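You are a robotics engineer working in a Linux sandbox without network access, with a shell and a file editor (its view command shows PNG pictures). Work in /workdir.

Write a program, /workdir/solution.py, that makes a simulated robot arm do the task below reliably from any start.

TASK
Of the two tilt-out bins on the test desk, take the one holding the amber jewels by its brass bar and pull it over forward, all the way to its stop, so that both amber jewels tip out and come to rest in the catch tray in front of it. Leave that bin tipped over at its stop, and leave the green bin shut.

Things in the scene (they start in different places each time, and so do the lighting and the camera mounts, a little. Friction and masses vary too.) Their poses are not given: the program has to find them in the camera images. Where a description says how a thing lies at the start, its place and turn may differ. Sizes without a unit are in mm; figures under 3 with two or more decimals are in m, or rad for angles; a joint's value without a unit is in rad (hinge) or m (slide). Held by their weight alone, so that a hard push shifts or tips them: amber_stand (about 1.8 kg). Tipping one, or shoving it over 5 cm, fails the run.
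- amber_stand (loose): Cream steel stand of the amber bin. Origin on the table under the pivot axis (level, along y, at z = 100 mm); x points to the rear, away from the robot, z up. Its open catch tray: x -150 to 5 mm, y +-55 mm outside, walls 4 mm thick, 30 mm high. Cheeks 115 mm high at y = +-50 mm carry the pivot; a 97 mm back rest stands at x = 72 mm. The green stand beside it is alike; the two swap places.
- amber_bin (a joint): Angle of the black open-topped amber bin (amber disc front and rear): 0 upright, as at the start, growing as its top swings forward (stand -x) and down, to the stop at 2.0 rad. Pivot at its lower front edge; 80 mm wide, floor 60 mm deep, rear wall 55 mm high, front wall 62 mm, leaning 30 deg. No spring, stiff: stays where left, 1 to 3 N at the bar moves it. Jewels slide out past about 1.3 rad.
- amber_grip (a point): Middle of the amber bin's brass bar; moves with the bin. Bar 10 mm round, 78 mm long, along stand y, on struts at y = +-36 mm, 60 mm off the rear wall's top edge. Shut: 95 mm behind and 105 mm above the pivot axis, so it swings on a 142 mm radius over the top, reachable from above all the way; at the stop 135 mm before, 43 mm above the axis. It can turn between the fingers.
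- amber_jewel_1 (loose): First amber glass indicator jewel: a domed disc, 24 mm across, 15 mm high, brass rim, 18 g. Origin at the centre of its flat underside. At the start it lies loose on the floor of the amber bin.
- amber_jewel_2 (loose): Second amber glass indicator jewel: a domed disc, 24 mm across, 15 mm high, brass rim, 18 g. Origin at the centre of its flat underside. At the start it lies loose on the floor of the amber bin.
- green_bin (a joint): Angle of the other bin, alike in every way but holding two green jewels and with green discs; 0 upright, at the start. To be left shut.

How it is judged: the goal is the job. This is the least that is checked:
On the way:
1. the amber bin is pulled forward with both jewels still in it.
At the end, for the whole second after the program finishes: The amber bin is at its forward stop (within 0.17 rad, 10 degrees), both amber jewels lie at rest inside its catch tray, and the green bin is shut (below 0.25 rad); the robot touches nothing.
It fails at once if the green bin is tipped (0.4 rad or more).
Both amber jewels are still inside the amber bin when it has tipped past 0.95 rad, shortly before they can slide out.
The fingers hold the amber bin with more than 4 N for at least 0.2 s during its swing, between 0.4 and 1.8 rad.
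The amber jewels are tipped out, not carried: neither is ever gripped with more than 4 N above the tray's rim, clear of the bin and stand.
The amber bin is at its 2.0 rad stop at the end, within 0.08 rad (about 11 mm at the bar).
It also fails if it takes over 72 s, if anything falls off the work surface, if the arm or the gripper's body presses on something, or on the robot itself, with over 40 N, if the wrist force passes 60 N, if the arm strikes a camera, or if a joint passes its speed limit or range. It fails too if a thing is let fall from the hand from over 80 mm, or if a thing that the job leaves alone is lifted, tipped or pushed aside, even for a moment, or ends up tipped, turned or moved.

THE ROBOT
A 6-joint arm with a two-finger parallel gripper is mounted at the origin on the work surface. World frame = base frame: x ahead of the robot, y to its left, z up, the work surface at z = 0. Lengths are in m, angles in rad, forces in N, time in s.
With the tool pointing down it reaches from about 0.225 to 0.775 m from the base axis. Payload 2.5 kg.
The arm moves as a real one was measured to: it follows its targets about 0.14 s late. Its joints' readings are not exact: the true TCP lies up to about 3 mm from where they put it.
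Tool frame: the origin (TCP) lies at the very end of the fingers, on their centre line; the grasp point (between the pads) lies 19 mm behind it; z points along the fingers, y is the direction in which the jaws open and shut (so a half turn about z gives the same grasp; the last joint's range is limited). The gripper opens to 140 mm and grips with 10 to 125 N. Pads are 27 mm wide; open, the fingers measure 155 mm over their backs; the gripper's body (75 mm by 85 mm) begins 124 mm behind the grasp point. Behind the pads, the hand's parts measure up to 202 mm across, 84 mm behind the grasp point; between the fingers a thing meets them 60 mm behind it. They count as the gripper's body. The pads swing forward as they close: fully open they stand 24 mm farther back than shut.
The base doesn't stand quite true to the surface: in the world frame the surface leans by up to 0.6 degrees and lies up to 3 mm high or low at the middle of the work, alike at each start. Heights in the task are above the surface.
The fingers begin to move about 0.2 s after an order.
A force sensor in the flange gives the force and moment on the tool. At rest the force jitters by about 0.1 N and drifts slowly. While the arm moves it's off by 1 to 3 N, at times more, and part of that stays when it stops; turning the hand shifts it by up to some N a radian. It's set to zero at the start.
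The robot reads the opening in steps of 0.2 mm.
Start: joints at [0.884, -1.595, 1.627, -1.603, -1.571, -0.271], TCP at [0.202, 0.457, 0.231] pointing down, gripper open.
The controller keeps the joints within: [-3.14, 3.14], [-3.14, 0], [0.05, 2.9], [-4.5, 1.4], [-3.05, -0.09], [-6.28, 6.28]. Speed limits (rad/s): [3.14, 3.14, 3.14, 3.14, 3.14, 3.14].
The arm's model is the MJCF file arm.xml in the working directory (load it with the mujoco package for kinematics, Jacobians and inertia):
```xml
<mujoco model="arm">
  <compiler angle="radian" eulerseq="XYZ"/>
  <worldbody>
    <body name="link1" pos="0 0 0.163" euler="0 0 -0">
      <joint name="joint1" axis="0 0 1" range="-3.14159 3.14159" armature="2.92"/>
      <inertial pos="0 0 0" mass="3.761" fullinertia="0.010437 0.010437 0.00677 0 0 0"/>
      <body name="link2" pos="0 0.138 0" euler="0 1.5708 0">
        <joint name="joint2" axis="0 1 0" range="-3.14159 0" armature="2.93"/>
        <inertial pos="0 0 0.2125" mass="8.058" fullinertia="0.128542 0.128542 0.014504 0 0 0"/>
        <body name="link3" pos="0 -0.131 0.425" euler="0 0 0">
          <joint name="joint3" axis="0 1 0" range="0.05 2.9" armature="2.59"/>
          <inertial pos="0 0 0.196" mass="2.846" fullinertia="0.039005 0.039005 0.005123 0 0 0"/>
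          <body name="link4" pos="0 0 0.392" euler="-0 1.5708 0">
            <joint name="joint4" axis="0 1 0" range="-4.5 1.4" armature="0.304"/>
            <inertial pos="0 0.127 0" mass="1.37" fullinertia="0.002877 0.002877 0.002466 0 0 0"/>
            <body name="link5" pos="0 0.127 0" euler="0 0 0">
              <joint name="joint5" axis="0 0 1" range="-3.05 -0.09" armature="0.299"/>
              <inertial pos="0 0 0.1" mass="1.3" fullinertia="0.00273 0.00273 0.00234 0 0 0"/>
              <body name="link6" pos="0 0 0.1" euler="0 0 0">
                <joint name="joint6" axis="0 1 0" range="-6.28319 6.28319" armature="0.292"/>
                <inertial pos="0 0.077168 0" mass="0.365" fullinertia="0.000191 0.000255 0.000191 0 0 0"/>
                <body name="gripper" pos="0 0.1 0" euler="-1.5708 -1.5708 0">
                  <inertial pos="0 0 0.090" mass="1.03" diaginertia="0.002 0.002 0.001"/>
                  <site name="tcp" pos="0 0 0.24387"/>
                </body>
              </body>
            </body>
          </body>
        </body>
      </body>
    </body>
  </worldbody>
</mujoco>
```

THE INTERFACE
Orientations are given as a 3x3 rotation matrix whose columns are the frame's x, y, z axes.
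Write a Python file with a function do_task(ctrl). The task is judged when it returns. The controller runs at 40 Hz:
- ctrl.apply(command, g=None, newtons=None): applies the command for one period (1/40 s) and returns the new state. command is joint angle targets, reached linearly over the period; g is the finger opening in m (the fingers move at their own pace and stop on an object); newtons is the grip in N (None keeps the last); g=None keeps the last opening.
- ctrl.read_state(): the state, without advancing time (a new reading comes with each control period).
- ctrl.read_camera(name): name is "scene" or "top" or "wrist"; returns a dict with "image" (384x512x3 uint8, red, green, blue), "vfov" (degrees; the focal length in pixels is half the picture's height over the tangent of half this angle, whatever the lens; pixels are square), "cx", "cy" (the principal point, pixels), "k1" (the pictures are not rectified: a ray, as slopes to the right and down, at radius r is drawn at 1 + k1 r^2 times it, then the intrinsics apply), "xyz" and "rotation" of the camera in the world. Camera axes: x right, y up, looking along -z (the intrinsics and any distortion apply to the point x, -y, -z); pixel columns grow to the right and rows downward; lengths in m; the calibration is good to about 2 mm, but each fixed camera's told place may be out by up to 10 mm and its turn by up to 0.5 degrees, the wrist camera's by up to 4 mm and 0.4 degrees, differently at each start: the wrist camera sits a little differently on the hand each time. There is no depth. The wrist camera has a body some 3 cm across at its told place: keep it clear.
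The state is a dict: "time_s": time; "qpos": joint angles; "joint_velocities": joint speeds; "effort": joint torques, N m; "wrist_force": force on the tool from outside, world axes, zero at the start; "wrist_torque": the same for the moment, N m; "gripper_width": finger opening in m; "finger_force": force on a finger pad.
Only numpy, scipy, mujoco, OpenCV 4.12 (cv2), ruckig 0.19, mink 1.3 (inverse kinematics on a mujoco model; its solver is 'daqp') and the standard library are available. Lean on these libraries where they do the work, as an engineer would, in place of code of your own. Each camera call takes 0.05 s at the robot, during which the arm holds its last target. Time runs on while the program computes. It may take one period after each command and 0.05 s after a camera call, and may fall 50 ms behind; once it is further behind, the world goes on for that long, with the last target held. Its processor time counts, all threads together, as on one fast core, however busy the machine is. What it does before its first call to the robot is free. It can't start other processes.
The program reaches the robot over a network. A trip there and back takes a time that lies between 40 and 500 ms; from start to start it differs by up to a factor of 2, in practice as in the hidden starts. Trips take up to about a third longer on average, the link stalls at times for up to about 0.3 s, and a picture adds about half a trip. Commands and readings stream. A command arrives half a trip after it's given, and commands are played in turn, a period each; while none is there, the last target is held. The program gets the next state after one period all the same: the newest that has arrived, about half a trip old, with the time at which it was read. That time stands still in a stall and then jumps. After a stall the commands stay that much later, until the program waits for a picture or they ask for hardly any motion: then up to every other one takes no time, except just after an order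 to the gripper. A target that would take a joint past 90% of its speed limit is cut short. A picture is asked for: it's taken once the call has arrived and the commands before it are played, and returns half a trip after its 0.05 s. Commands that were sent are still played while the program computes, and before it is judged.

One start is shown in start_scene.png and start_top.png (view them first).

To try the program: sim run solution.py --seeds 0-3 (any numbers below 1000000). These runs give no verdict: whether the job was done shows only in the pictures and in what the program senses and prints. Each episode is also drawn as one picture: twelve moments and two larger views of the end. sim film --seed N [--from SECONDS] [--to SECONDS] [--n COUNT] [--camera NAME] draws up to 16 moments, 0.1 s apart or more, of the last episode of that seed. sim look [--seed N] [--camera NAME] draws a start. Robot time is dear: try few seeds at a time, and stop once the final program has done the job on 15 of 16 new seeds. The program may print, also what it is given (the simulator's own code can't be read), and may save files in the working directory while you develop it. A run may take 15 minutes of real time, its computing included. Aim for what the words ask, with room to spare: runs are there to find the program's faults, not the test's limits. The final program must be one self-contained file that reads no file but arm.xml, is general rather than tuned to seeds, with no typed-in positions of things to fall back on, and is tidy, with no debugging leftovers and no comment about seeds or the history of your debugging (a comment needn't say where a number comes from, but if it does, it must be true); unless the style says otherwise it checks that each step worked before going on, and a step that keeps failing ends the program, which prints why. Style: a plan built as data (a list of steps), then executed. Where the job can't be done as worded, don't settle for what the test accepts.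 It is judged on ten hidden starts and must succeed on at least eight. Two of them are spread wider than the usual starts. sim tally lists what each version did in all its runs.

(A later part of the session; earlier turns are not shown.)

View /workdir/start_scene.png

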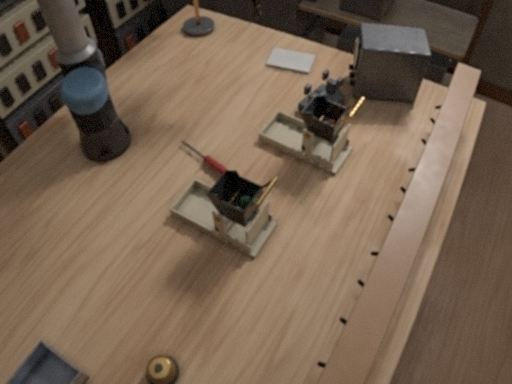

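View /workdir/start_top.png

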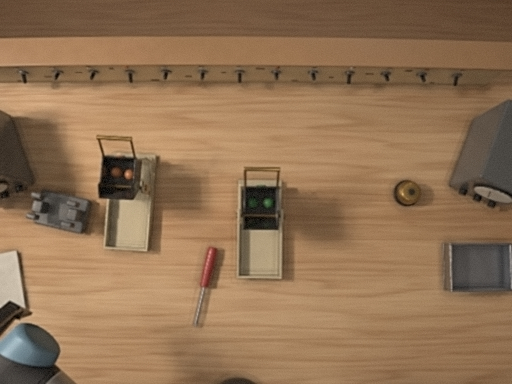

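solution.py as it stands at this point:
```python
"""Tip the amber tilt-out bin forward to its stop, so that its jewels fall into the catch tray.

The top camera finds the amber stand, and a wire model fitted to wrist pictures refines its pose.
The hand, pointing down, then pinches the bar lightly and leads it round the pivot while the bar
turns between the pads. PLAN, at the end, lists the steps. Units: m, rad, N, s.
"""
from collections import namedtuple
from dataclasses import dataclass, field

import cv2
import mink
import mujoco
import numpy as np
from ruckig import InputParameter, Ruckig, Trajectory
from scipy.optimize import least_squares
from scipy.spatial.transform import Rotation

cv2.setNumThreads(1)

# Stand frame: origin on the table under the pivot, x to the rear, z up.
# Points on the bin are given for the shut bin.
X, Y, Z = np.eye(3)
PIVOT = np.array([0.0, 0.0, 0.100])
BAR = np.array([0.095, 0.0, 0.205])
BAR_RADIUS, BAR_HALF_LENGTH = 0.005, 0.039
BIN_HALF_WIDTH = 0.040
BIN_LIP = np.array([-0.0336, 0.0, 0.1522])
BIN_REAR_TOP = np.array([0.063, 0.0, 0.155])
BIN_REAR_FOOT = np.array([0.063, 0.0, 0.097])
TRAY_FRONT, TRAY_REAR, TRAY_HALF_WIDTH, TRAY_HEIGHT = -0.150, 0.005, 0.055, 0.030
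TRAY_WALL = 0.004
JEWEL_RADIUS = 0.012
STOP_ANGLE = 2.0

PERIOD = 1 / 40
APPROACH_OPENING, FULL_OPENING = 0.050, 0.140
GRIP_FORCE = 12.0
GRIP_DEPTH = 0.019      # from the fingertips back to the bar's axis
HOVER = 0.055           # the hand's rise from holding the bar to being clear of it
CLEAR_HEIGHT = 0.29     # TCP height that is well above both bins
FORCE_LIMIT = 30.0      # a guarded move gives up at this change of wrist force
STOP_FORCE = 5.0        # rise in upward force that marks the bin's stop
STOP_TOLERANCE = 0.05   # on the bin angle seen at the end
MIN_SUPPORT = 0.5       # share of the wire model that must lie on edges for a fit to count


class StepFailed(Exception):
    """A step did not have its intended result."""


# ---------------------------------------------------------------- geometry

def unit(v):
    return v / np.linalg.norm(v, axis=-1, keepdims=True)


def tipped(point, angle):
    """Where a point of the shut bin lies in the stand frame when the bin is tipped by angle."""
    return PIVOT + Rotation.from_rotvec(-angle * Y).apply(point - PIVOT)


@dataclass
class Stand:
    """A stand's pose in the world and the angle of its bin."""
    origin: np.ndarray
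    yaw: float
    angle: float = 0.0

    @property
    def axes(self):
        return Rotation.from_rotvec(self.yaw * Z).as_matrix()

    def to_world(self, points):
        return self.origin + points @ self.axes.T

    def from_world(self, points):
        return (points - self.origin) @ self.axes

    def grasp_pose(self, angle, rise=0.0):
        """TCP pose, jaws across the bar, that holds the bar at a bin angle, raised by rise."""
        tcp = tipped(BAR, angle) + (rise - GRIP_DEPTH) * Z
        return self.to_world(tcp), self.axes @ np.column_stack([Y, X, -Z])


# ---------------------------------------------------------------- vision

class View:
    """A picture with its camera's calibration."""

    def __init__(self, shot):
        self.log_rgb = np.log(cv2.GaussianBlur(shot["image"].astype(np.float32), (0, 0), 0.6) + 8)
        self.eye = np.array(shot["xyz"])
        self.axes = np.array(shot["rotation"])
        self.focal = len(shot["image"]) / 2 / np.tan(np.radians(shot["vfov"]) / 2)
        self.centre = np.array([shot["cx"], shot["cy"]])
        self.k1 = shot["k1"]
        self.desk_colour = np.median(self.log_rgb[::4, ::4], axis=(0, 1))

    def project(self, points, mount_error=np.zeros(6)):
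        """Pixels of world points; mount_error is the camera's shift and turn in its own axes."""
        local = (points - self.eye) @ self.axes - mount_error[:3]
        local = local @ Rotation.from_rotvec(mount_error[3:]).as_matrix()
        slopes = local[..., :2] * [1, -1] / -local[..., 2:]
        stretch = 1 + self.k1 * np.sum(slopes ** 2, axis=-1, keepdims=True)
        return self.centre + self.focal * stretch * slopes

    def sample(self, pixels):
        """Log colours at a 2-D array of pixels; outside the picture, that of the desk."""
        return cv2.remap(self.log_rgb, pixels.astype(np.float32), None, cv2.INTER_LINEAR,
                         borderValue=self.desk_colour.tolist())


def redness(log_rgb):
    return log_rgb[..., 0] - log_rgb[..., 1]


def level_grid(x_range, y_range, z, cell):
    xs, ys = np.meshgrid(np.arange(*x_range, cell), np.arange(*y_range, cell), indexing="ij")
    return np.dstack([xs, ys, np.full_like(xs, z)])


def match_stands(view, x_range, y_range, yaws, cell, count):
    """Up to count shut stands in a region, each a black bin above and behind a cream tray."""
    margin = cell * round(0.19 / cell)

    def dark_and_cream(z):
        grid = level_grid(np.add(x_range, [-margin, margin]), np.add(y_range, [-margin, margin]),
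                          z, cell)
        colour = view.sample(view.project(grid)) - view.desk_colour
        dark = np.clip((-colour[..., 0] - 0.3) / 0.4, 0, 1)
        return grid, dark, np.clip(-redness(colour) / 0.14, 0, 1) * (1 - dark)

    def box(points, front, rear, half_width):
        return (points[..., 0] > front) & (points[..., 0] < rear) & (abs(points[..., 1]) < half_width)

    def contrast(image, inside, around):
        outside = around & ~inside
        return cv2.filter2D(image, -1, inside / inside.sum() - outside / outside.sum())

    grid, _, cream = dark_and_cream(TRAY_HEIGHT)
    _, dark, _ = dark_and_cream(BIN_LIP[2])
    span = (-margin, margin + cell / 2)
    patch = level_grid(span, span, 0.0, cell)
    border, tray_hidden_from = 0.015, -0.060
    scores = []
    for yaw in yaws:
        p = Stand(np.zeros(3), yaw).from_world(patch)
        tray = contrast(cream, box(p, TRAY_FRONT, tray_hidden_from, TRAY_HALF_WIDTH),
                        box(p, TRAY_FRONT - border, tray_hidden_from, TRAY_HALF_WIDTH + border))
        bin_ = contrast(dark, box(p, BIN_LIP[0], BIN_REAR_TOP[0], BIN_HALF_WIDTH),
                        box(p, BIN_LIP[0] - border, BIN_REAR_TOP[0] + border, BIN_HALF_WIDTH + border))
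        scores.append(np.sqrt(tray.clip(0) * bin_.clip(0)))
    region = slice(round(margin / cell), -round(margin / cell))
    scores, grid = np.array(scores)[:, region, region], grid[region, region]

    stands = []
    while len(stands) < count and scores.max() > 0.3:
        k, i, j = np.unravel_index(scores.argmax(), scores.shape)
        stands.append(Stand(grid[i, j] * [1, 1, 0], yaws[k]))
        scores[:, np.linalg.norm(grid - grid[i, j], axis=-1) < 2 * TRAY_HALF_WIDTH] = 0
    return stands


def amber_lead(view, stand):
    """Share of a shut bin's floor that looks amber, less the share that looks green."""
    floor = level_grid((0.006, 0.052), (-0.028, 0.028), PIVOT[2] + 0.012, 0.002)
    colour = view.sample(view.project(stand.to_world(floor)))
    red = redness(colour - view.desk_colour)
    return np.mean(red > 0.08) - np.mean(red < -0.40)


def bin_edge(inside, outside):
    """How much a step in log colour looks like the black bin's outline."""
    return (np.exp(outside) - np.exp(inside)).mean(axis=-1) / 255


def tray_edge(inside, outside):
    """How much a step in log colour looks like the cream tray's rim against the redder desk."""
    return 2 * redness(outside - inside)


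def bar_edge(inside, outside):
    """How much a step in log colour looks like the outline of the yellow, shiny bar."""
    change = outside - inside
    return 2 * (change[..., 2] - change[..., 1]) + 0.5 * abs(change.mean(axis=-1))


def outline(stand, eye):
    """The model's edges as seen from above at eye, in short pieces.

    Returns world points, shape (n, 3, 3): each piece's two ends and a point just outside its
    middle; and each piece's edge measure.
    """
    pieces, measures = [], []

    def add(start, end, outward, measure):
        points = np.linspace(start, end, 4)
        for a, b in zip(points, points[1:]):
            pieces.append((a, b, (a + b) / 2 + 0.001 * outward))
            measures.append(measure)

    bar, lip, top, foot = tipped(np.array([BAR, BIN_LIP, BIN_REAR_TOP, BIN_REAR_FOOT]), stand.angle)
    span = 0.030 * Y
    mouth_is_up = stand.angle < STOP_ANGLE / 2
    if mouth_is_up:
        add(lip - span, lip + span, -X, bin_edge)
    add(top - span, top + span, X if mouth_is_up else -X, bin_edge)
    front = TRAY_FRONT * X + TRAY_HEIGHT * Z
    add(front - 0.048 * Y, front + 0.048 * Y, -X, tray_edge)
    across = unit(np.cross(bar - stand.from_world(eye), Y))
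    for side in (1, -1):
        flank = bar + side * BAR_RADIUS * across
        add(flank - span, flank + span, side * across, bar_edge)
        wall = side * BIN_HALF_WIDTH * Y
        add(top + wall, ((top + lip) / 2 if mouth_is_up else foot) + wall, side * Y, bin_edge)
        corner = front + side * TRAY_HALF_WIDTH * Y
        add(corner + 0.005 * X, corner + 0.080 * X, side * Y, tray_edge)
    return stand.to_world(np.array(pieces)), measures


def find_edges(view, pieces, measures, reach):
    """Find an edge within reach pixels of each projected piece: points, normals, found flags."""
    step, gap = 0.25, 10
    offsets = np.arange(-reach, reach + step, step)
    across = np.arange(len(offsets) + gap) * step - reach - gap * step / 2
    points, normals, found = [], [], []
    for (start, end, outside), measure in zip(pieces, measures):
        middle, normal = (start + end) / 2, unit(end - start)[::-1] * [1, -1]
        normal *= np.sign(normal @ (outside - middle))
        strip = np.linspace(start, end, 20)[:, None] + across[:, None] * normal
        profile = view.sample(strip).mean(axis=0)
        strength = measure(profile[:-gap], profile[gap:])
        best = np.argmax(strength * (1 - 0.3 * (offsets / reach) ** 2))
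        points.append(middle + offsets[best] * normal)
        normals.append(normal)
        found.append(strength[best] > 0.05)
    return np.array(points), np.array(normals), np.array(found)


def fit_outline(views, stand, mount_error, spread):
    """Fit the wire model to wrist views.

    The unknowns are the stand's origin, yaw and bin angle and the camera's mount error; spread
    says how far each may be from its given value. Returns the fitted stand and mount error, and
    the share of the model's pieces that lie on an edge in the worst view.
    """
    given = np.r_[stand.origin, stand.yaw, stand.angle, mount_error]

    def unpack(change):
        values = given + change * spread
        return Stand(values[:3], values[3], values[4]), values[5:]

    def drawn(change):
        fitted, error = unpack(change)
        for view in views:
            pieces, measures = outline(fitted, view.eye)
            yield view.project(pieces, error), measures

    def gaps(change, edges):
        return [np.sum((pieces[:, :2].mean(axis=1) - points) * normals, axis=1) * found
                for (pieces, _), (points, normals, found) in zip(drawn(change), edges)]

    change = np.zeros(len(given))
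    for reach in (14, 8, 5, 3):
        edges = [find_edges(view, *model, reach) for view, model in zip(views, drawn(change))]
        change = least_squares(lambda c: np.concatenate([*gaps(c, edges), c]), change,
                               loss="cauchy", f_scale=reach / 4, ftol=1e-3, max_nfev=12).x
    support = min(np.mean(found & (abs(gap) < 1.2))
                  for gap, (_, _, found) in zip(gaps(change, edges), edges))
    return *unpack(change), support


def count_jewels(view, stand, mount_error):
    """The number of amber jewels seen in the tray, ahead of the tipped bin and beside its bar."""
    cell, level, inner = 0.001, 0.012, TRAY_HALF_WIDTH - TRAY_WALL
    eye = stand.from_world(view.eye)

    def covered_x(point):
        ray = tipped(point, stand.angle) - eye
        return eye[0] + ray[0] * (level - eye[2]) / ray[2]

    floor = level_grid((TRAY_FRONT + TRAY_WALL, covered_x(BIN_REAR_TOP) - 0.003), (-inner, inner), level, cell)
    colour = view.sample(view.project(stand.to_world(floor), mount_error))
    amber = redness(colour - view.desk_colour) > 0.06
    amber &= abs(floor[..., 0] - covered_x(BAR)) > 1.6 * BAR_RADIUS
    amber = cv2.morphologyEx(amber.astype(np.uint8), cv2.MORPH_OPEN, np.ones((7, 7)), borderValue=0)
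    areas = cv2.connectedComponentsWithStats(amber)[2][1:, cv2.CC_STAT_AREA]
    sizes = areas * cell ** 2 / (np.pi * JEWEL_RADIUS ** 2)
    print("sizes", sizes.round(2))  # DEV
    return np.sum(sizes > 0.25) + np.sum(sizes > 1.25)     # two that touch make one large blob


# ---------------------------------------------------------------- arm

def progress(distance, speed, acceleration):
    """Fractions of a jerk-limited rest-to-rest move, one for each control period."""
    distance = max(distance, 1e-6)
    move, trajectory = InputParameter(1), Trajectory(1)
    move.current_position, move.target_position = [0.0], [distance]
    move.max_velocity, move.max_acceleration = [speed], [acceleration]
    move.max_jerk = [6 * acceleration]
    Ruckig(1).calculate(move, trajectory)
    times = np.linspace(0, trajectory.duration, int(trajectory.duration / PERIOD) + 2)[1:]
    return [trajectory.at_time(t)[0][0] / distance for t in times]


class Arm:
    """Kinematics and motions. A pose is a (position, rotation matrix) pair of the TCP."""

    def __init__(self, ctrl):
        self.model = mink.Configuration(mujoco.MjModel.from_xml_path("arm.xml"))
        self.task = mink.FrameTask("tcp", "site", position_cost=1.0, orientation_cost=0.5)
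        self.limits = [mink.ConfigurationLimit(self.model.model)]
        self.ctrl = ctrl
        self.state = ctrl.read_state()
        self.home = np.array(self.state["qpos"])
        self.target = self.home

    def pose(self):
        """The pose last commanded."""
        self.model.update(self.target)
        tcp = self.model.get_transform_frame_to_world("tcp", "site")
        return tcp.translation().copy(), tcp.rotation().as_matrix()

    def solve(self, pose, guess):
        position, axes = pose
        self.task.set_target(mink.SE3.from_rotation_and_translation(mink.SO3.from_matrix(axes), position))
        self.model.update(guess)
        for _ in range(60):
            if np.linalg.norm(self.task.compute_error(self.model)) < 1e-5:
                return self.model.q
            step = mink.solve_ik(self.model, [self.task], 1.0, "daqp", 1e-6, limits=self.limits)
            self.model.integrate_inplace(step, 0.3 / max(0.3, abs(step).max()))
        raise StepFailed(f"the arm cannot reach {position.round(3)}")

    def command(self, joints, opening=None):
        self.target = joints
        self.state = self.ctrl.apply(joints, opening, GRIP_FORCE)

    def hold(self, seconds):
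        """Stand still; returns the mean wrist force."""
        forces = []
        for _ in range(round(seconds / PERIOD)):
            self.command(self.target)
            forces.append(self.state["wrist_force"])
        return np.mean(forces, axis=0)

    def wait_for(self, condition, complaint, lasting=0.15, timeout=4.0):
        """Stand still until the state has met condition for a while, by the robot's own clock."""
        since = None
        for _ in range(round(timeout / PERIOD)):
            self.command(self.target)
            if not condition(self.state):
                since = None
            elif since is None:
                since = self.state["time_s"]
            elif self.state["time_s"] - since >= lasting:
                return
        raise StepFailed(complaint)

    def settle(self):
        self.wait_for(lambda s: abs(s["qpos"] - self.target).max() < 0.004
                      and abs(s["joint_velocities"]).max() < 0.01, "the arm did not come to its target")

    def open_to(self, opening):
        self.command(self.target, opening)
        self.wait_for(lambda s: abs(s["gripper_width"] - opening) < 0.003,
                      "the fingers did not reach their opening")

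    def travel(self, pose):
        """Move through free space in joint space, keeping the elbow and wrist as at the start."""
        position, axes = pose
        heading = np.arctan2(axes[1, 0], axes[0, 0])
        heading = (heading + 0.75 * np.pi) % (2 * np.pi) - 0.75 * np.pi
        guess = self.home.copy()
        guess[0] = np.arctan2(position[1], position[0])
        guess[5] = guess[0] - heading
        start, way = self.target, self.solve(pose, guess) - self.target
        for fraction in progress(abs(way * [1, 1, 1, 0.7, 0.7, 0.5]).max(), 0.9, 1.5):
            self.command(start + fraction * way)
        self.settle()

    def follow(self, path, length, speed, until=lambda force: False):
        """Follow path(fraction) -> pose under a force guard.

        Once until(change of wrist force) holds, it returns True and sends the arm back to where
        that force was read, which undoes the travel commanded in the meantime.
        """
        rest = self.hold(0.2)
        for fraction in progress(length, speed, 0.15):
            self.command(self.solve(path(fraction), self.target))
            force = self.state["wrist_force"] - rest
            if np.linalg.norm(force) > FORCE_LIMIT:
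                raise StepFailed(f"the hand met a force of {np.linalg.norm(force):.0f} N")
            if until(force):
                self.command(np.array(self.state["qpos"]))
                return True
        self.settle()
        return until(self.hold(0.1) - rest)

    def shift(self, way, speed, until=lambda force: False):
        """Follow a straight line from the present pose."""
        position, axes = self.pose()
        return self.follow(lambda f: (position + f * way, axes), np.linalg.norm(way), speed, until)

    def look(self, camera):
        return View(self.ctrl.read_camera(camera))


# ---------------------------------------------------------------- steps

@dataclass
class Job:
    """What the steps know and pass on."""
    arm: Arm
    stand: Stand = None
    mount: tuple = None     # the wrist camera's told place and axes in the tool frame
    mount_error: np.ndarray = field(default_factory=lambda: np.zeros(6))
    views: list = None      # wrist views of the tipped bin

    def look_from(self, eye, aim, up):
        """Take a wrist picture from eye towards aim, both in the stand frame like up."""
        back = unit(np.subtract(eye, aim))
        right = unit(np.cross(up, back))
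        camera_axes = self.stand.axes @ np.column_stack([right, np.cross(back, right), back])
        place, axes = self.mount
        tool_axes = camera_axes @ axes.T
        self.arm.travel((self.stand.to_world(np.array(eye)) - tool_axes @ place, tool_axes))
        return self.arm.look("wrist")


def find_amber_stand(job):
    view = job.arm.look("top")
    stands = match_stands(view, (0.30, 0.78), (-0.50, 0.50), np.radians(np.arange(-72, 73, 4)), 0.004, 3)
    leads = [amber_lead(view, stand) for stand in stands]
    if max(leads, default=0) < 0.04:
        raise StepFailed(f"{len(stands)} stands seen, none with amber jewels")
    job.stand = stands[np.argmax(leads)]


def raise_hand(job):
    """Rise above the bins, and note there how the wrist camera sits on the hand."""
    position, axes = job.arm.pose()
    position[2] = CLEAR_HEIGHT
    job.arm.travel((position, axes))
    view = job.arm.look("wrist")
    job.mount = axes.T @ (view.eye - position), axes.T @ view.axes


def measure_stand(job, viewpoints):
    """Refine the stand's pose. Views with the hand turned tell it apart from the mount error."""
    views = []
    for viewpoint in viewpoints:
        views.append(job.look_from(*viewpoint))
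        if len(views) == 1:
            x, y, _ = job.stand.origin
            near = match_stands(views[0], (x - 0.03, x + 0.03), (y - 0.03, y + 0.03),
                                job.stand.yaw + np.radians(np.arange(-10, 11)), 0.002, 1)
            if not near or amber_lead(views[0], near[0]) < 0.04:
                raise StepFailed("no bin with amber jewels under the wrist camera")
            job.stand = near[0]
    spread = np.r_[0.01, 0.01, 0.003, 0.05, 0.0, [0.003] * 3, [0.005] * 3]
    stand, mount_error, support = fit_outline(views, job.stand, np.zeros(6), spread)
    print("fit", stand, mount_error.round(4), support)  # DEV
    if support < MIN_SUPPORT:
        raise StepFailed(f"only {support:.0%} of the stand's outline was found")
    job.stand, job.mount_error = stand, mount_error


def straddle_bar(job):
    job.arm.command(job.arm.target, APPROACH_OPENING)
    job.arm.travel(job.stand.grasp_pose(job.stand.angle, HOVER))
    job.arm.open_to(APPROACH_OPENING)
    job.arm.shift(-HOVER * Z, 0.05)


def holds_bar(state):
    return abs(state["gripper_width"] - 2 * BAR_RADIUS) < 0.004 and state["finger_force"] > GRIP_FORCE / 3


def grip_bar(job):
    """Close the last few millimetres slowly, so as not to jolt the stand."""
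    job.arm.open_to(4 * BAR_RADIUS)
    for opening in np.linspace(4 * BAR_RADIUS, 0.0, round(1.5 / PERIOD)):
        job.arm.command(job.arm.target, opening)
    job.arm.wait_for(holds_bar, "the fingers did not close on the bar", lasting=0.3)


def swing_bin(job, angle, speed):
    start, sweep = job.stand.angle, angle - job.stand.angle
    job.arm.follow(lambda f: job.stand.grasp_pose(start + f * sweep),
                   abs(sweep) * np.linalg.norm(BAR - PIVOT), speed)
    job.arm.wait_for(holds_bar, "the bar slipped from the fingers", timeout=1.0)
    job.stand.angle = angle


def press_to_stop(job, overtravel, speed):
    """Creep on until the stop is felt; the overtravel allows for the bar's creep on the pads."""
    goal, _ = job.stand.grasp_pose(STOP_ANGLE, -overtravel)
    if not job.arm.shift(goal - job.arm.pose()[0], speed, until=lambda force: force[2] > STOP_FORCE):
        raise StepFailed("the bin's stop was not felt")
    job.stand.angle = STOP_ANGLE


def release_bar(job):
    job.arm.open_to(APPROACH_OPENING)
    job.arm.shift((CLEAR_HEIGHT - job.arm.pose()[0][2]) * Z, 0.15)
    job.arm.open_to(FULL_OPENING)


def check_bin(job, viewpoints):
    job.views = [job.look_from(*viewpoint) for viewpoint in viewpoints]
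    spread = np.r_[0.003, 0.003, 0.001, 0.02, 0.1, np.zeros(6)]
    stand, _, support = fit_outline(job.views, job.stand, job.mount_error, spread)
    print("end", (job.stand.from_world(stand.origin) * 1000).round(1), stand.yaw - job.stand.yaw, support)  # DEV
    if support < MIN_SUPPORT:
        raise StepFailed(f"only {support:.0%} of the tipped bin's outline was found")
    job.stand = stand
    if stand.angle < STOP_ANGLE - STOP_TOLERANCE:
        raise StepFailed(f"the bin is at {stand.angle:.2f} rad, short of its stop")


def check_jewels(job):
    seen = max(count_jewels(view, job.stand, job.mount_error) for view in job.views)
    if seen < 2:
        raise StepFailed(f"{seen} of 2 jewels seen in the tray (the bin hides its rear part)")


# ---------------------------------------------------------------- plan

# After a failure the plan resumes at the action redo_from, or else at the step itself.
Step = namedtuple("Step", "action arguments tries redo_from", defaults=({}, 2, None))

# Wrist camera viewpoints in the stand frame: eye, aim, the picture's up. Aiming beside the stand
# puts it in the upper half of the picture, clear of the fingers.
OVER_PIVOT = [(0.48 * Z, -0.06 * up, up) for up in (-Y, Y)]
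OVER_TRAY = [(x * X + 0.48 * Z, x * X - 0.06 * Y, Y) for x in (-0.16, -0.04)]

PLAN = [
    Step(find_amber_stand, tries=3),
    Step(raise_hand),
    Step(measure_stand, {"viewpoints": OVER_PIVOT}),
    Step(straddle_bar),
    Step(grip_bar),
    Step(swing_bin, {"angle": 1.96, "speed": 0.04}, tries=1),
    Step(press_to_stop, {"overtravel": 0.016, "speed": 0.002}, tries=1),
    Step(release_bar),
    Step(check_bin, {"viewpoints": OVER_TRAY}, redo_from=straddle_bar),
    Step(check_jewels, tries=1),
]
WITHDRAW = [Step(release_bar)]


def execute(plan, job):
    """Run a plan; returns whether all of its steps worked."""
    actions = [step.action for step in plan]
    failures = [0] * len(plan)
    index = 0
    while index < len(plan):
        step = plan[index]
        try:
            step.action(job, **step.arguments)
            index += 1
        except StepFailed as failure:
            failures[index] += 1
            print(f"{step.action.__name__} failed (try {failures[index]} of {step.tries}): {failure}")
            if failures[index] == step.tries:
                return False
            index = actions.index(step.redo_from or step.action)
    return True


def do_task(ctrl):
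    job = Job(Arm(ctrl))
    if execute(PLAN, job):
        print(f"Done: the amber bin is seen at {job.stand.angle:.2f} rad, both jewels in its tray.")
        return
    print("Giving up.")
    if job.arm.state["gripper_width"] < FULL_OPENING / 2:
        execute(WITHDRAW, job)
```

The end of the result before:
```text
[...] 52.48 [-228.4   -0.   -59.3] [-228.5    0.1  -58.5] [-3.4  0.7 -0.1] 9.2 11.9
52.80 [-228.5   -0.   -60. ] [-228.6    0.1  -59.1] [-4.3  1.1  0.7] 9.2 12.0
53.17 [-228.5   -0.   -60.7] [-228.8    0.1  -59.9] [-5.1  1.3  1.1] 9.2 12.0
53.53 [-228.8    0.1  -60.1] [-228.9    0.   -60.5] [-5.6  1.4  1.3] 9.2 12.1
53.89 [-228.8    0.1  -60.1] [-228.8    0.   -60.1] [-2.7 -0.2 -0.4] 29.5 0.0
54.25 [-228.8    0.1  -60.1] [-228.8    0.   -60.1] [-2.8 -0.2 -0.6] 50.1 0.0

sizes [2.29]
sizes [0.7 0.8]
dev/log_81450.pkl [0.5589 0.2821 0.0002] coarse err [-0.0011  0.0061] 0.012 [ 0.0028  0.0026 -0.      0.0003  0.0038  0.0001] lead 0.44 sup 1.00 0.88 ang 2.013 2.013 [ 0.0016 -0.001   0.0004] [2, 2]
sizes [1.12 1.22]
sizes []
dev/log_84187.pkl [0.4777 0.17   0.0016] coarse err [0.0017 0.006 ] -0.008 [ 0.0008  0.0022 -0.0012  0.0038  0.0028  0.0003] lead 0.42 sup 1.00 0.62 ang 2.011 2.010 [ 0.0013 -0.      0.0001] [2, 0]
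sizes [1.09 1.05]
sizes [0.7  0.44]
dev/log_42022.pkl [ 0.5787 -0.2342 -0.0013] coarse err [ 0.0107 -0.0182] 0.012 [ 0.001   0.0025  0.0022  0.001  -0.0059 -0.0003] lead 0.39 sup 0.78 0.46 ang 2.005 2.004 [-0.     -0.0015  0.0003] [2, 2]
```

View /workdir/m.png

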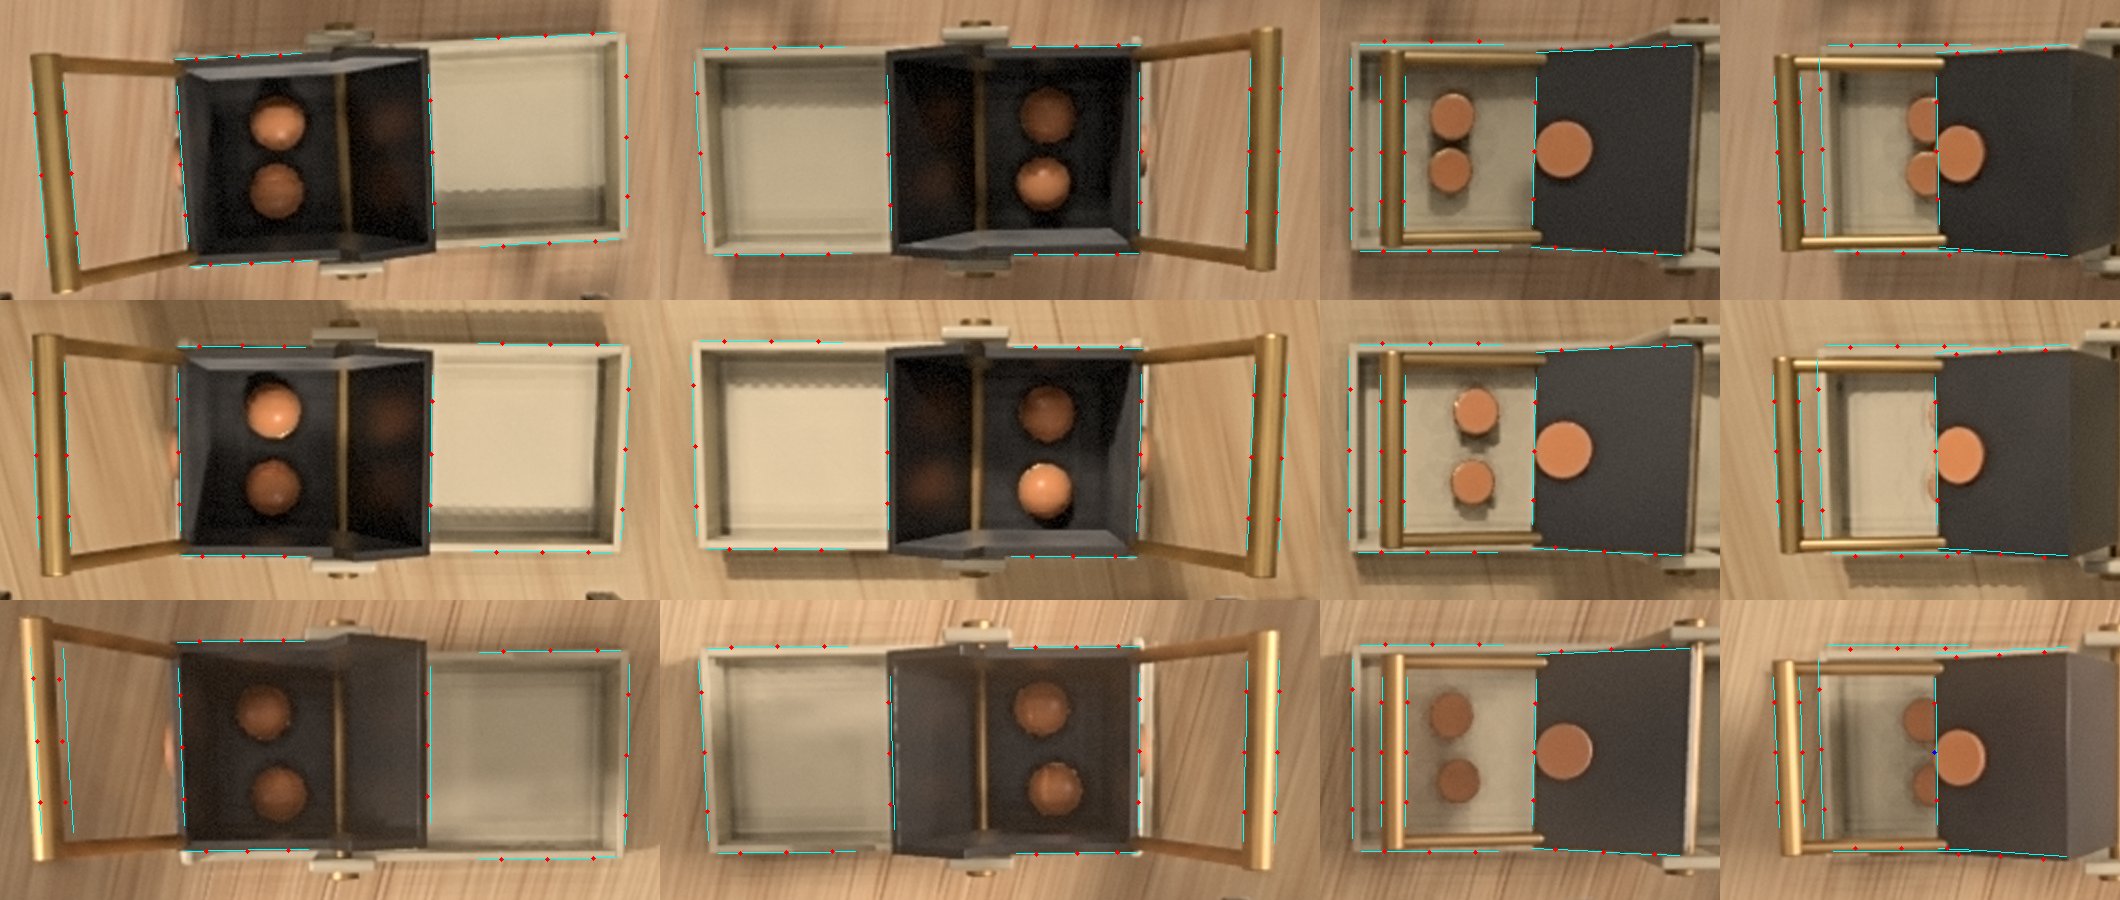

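```bash
cd /workdir; python - <<'E'
s=open('solution.py').read()
def rep(a,b):
    global s
    assert a in s,a; s=s.replace(a,b)
rep("        found.append(strength[best] > 0.05)\n","""        # A wide search at the bar could settle on its highlight.
        found.append(strength[best] > 0.05 and (measure is not bar_edge or reach <= 5))
""")
rep("abs(gap) < 1.2","abs(gap) < 2.0")
rep("(x - 0.03, x + 0.03), (y - 0.03, y + 0.03)","(x - 0.04, x + 0.04), (y - 0.04, y + 0.04)")
rep("sizes > 1.25","sizes > 1.45")
rep("def check_bin(job, viewpoints):","def measure_bin(job, viewpoints):")
rep("""    job.stand = stand
    if stand.angle < STOP_ANGLE - STOP_TOLERANCE:
        raise StepFailed(f"the bin is at {stand.angle:.2f}""","""    job.stand = stand


def check_bin(job):
    if job.stand.angle < STOP_ANGLE - STOP_TOLERANCE:
        raise StepFailed(f"the bin is at {job.stand.angle:.2f}""")
rep("""    Step(check_bin, {"viewpoints": OVER_TRAY}, redo_from=straddle_bar),""","""    Step(measure_bin, {"viewpoints": OVER_TRAY}),
    Step(check_bin, redo_from=straddle_bar),""")
rep('"angle": 1.96','"angle": 1.98')
rep("if failures[index] == step.tries:",'if failures[index] == step.tries or job.arm.state["time_s"] > LAST_RETRY:')
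rep("MIN_SUPPORT = 0.5 ","LAST_RETRY = 48.0       # a retry begun later might not end within the time allowed\nMIN_SUPPORT = 0.6 ")
s=''.join(l for l in s.splitlines(True) if '# DEV' not in l)
open('solution.py','w').write(s)
E
python dev/t2.py dev/log_*.pkl
cat > dev/t3.py <<'E'
import sys;sys.path.insert(0,'.')
from solution import *
import itertools
class C:
    t=0;q=np.array([0.884,-1.595,1.627,-1.603,-1.571,-0.271])
    def __init__(s): s.Q=[]
    def read_state(s): return dict(qpos=s.q,time_s=s.t,joint_velocities=np.zeros(6),wrist_force=np.zeros(3))
    def apply(s,q,g,n): s.q=q;s.t+=.025;s.Q.append(q);return s.read_state()
from dev.probe import fk
for (x,y),yaw in itertools.product([(.38,0),(.4,.33),(.4,-.3),(.67,0),(.61,.33),(.62,-.3)],(-.7,0,.7)):
    c=C();j=Job(Arm(c),Stand(np.array([x,y,0]),yaw),(np.array([.0652,.0114,-.2245]),np.array([[0,.9798,.2],[1,0,0],[0,.2,-.9798]])));j.arm.look=lambda n:None
    try:
        p,R=j.arm.pose();p[2]=CLEAR_HEIGHT;j.arm.travel((p,R));n=len(c.Q)
        for v in OVER_PIVOT:j.look_from(*v)
        j.arm.travel(j.stand.grasp_pose(0,HOVER));z=min(fk(q)[0][2] for q in c.Q[n:])
        j.arm.shift(-HOVER*Z,.05);j.arm.follow(lambda f:j.stand.grasp_pose(2*f),.28,.04);j.arm.shift(.166*Z,.15);n=len(c.Q)
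        for v in OVER_TRAY:j.look_from(*v)
        Q=np.array(c.Q);print(x,y,yaw,'zmin %.3f %.3f'%(z,min(fk(q)[0][2] for q in Q[n:])),'elbow %.2f %.2f q6 %.2f v %.2f'%(Q[:,2].min(),Q[:,2].max(),abs(Q[:,5]).max(),abs(np.diff(Q,axis=0)).max()*40))
    except StepFailed as e: print(x,y,yaw,e)
E
python dev/t3.py
```

View /workdir/m.png

```text
dev/log_16384.pkl [0.4598 0.0821 0.0012] coarse err [0.0038 0.0021] -0.002 [ 0.0003  0.002  -0.001   0.0015  0.0001  0.    ] lead 0.43 sup 1.00 0.92 ang 1.998 1.998 [ 0.0036 -0.0018 -0.0006] [2, 1]
dev/log_42022.pkl [ 0.5787 -0.2342 -0.0013] coarse err [ 0.0107 -0.0182] 0.012 [ 0.0009  0.0025  0.0023  0.0011 -0.0061 -0.0003] lead 0.39 sup 0.89 0.71 ang 2.005 2.004 [-0.     -0.0015  0.0003] [2, 2]
dev/log_81450.pkl [0.5589 0.2821 0.0001] coarse err [-0.0011  0.0061] 0.012 [0.0028 0.0026 0.     0.0002 0.0041 0.0001] lead 0.44 sup 1.00 1.00 ang 2.012 2.013 [ 0.0015 -0.001   0.0004] [2, 2]
dev/log_84187.pkl [0.4777 0.17   0.0016] coarse err [0.0017 0.006 ] -0.007 [ 0.0009  0.0023 -0.0012  0.0036  0.0029  0.0003] lead 0.42 sup 1.00 0.75 ang 2.011 2.010 [ 0.0013 -0.      0.0001] [2, 0]
0.38 0 -0.7 zmin 0.241 0.251 elbow 1.47 2.28 q6 2.07 v 1.80
0.38 0 0 zmin 0.241 0.251 elbow 1.47 2.33 q6 2.56 v 1.79
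0.38 0 0.7 zmin 0.241 0.251 elbow 1.47 2.28 q6 3.19 v 1.79
0.4 0.33 -0.7 zmin 0.241 0.251 elbow 1.31 1.83 q6 2.74 v 1.79
0.4 0.33 0 zmin 0.241 0.251 elbow 1.35 2.04 q6 2.11 v 1.79
0.4 0.33 0.7 zmin 0.241 0.251 elbow 1.29 2.12 q6 2.18 v 1.80
0.4 -0.3 -0.7 zmin 0.241 0.251 elbow 1.35 2.16 q6 2.13 v 1.79
0.4 -0.3 0 zmin 0.241 0.251 elbow 1.40 2.09 q6 2.90 v 1.79
0.4 -0.3 0.7 zmin 0.241 0.251 elbow 1.37 1.89 q6 3.48 v 1.79
0.67 0 -0.7 zmin 0.241 0.251 elbow 0.75 1.67 q6 2.15 v 1.79
0.67 0 0 zmin 0.241 0.251 elbow 0.62 1.77 q6 1.99 v 1.79
0.67 0 0.7 zmin 0.241 0.251 elbow 0.75 1.67 q6 2.77 v 1.79
0.61 0.33 -0.7 zmin 0.241 0.251 elbow 0.53 1.63 q6 2.61 v 1.80
0.61 0.33 0 zmin 0.241 0.251 elbow 0.53 1.65 q6 1.97 v 1.80
0.61 0.33 0.7 zmin 0.241 0.251 elbow 0.45 1.70 q6 2.22 v 1.79
0.62 -0.3 -0.7 zmin 0.241 0.251 elbow 0.50 1.71 q6 1.73 v 1.79
0.62 -0.3 0 zmin 0.241 0.251 elbow 0.55 1.68 q6 2.50 v 1.80
0.62 -0.3 0.7 zmin 0.241 0.251 elbow 0.63 1.63 q6 3.18 v 1.79
```

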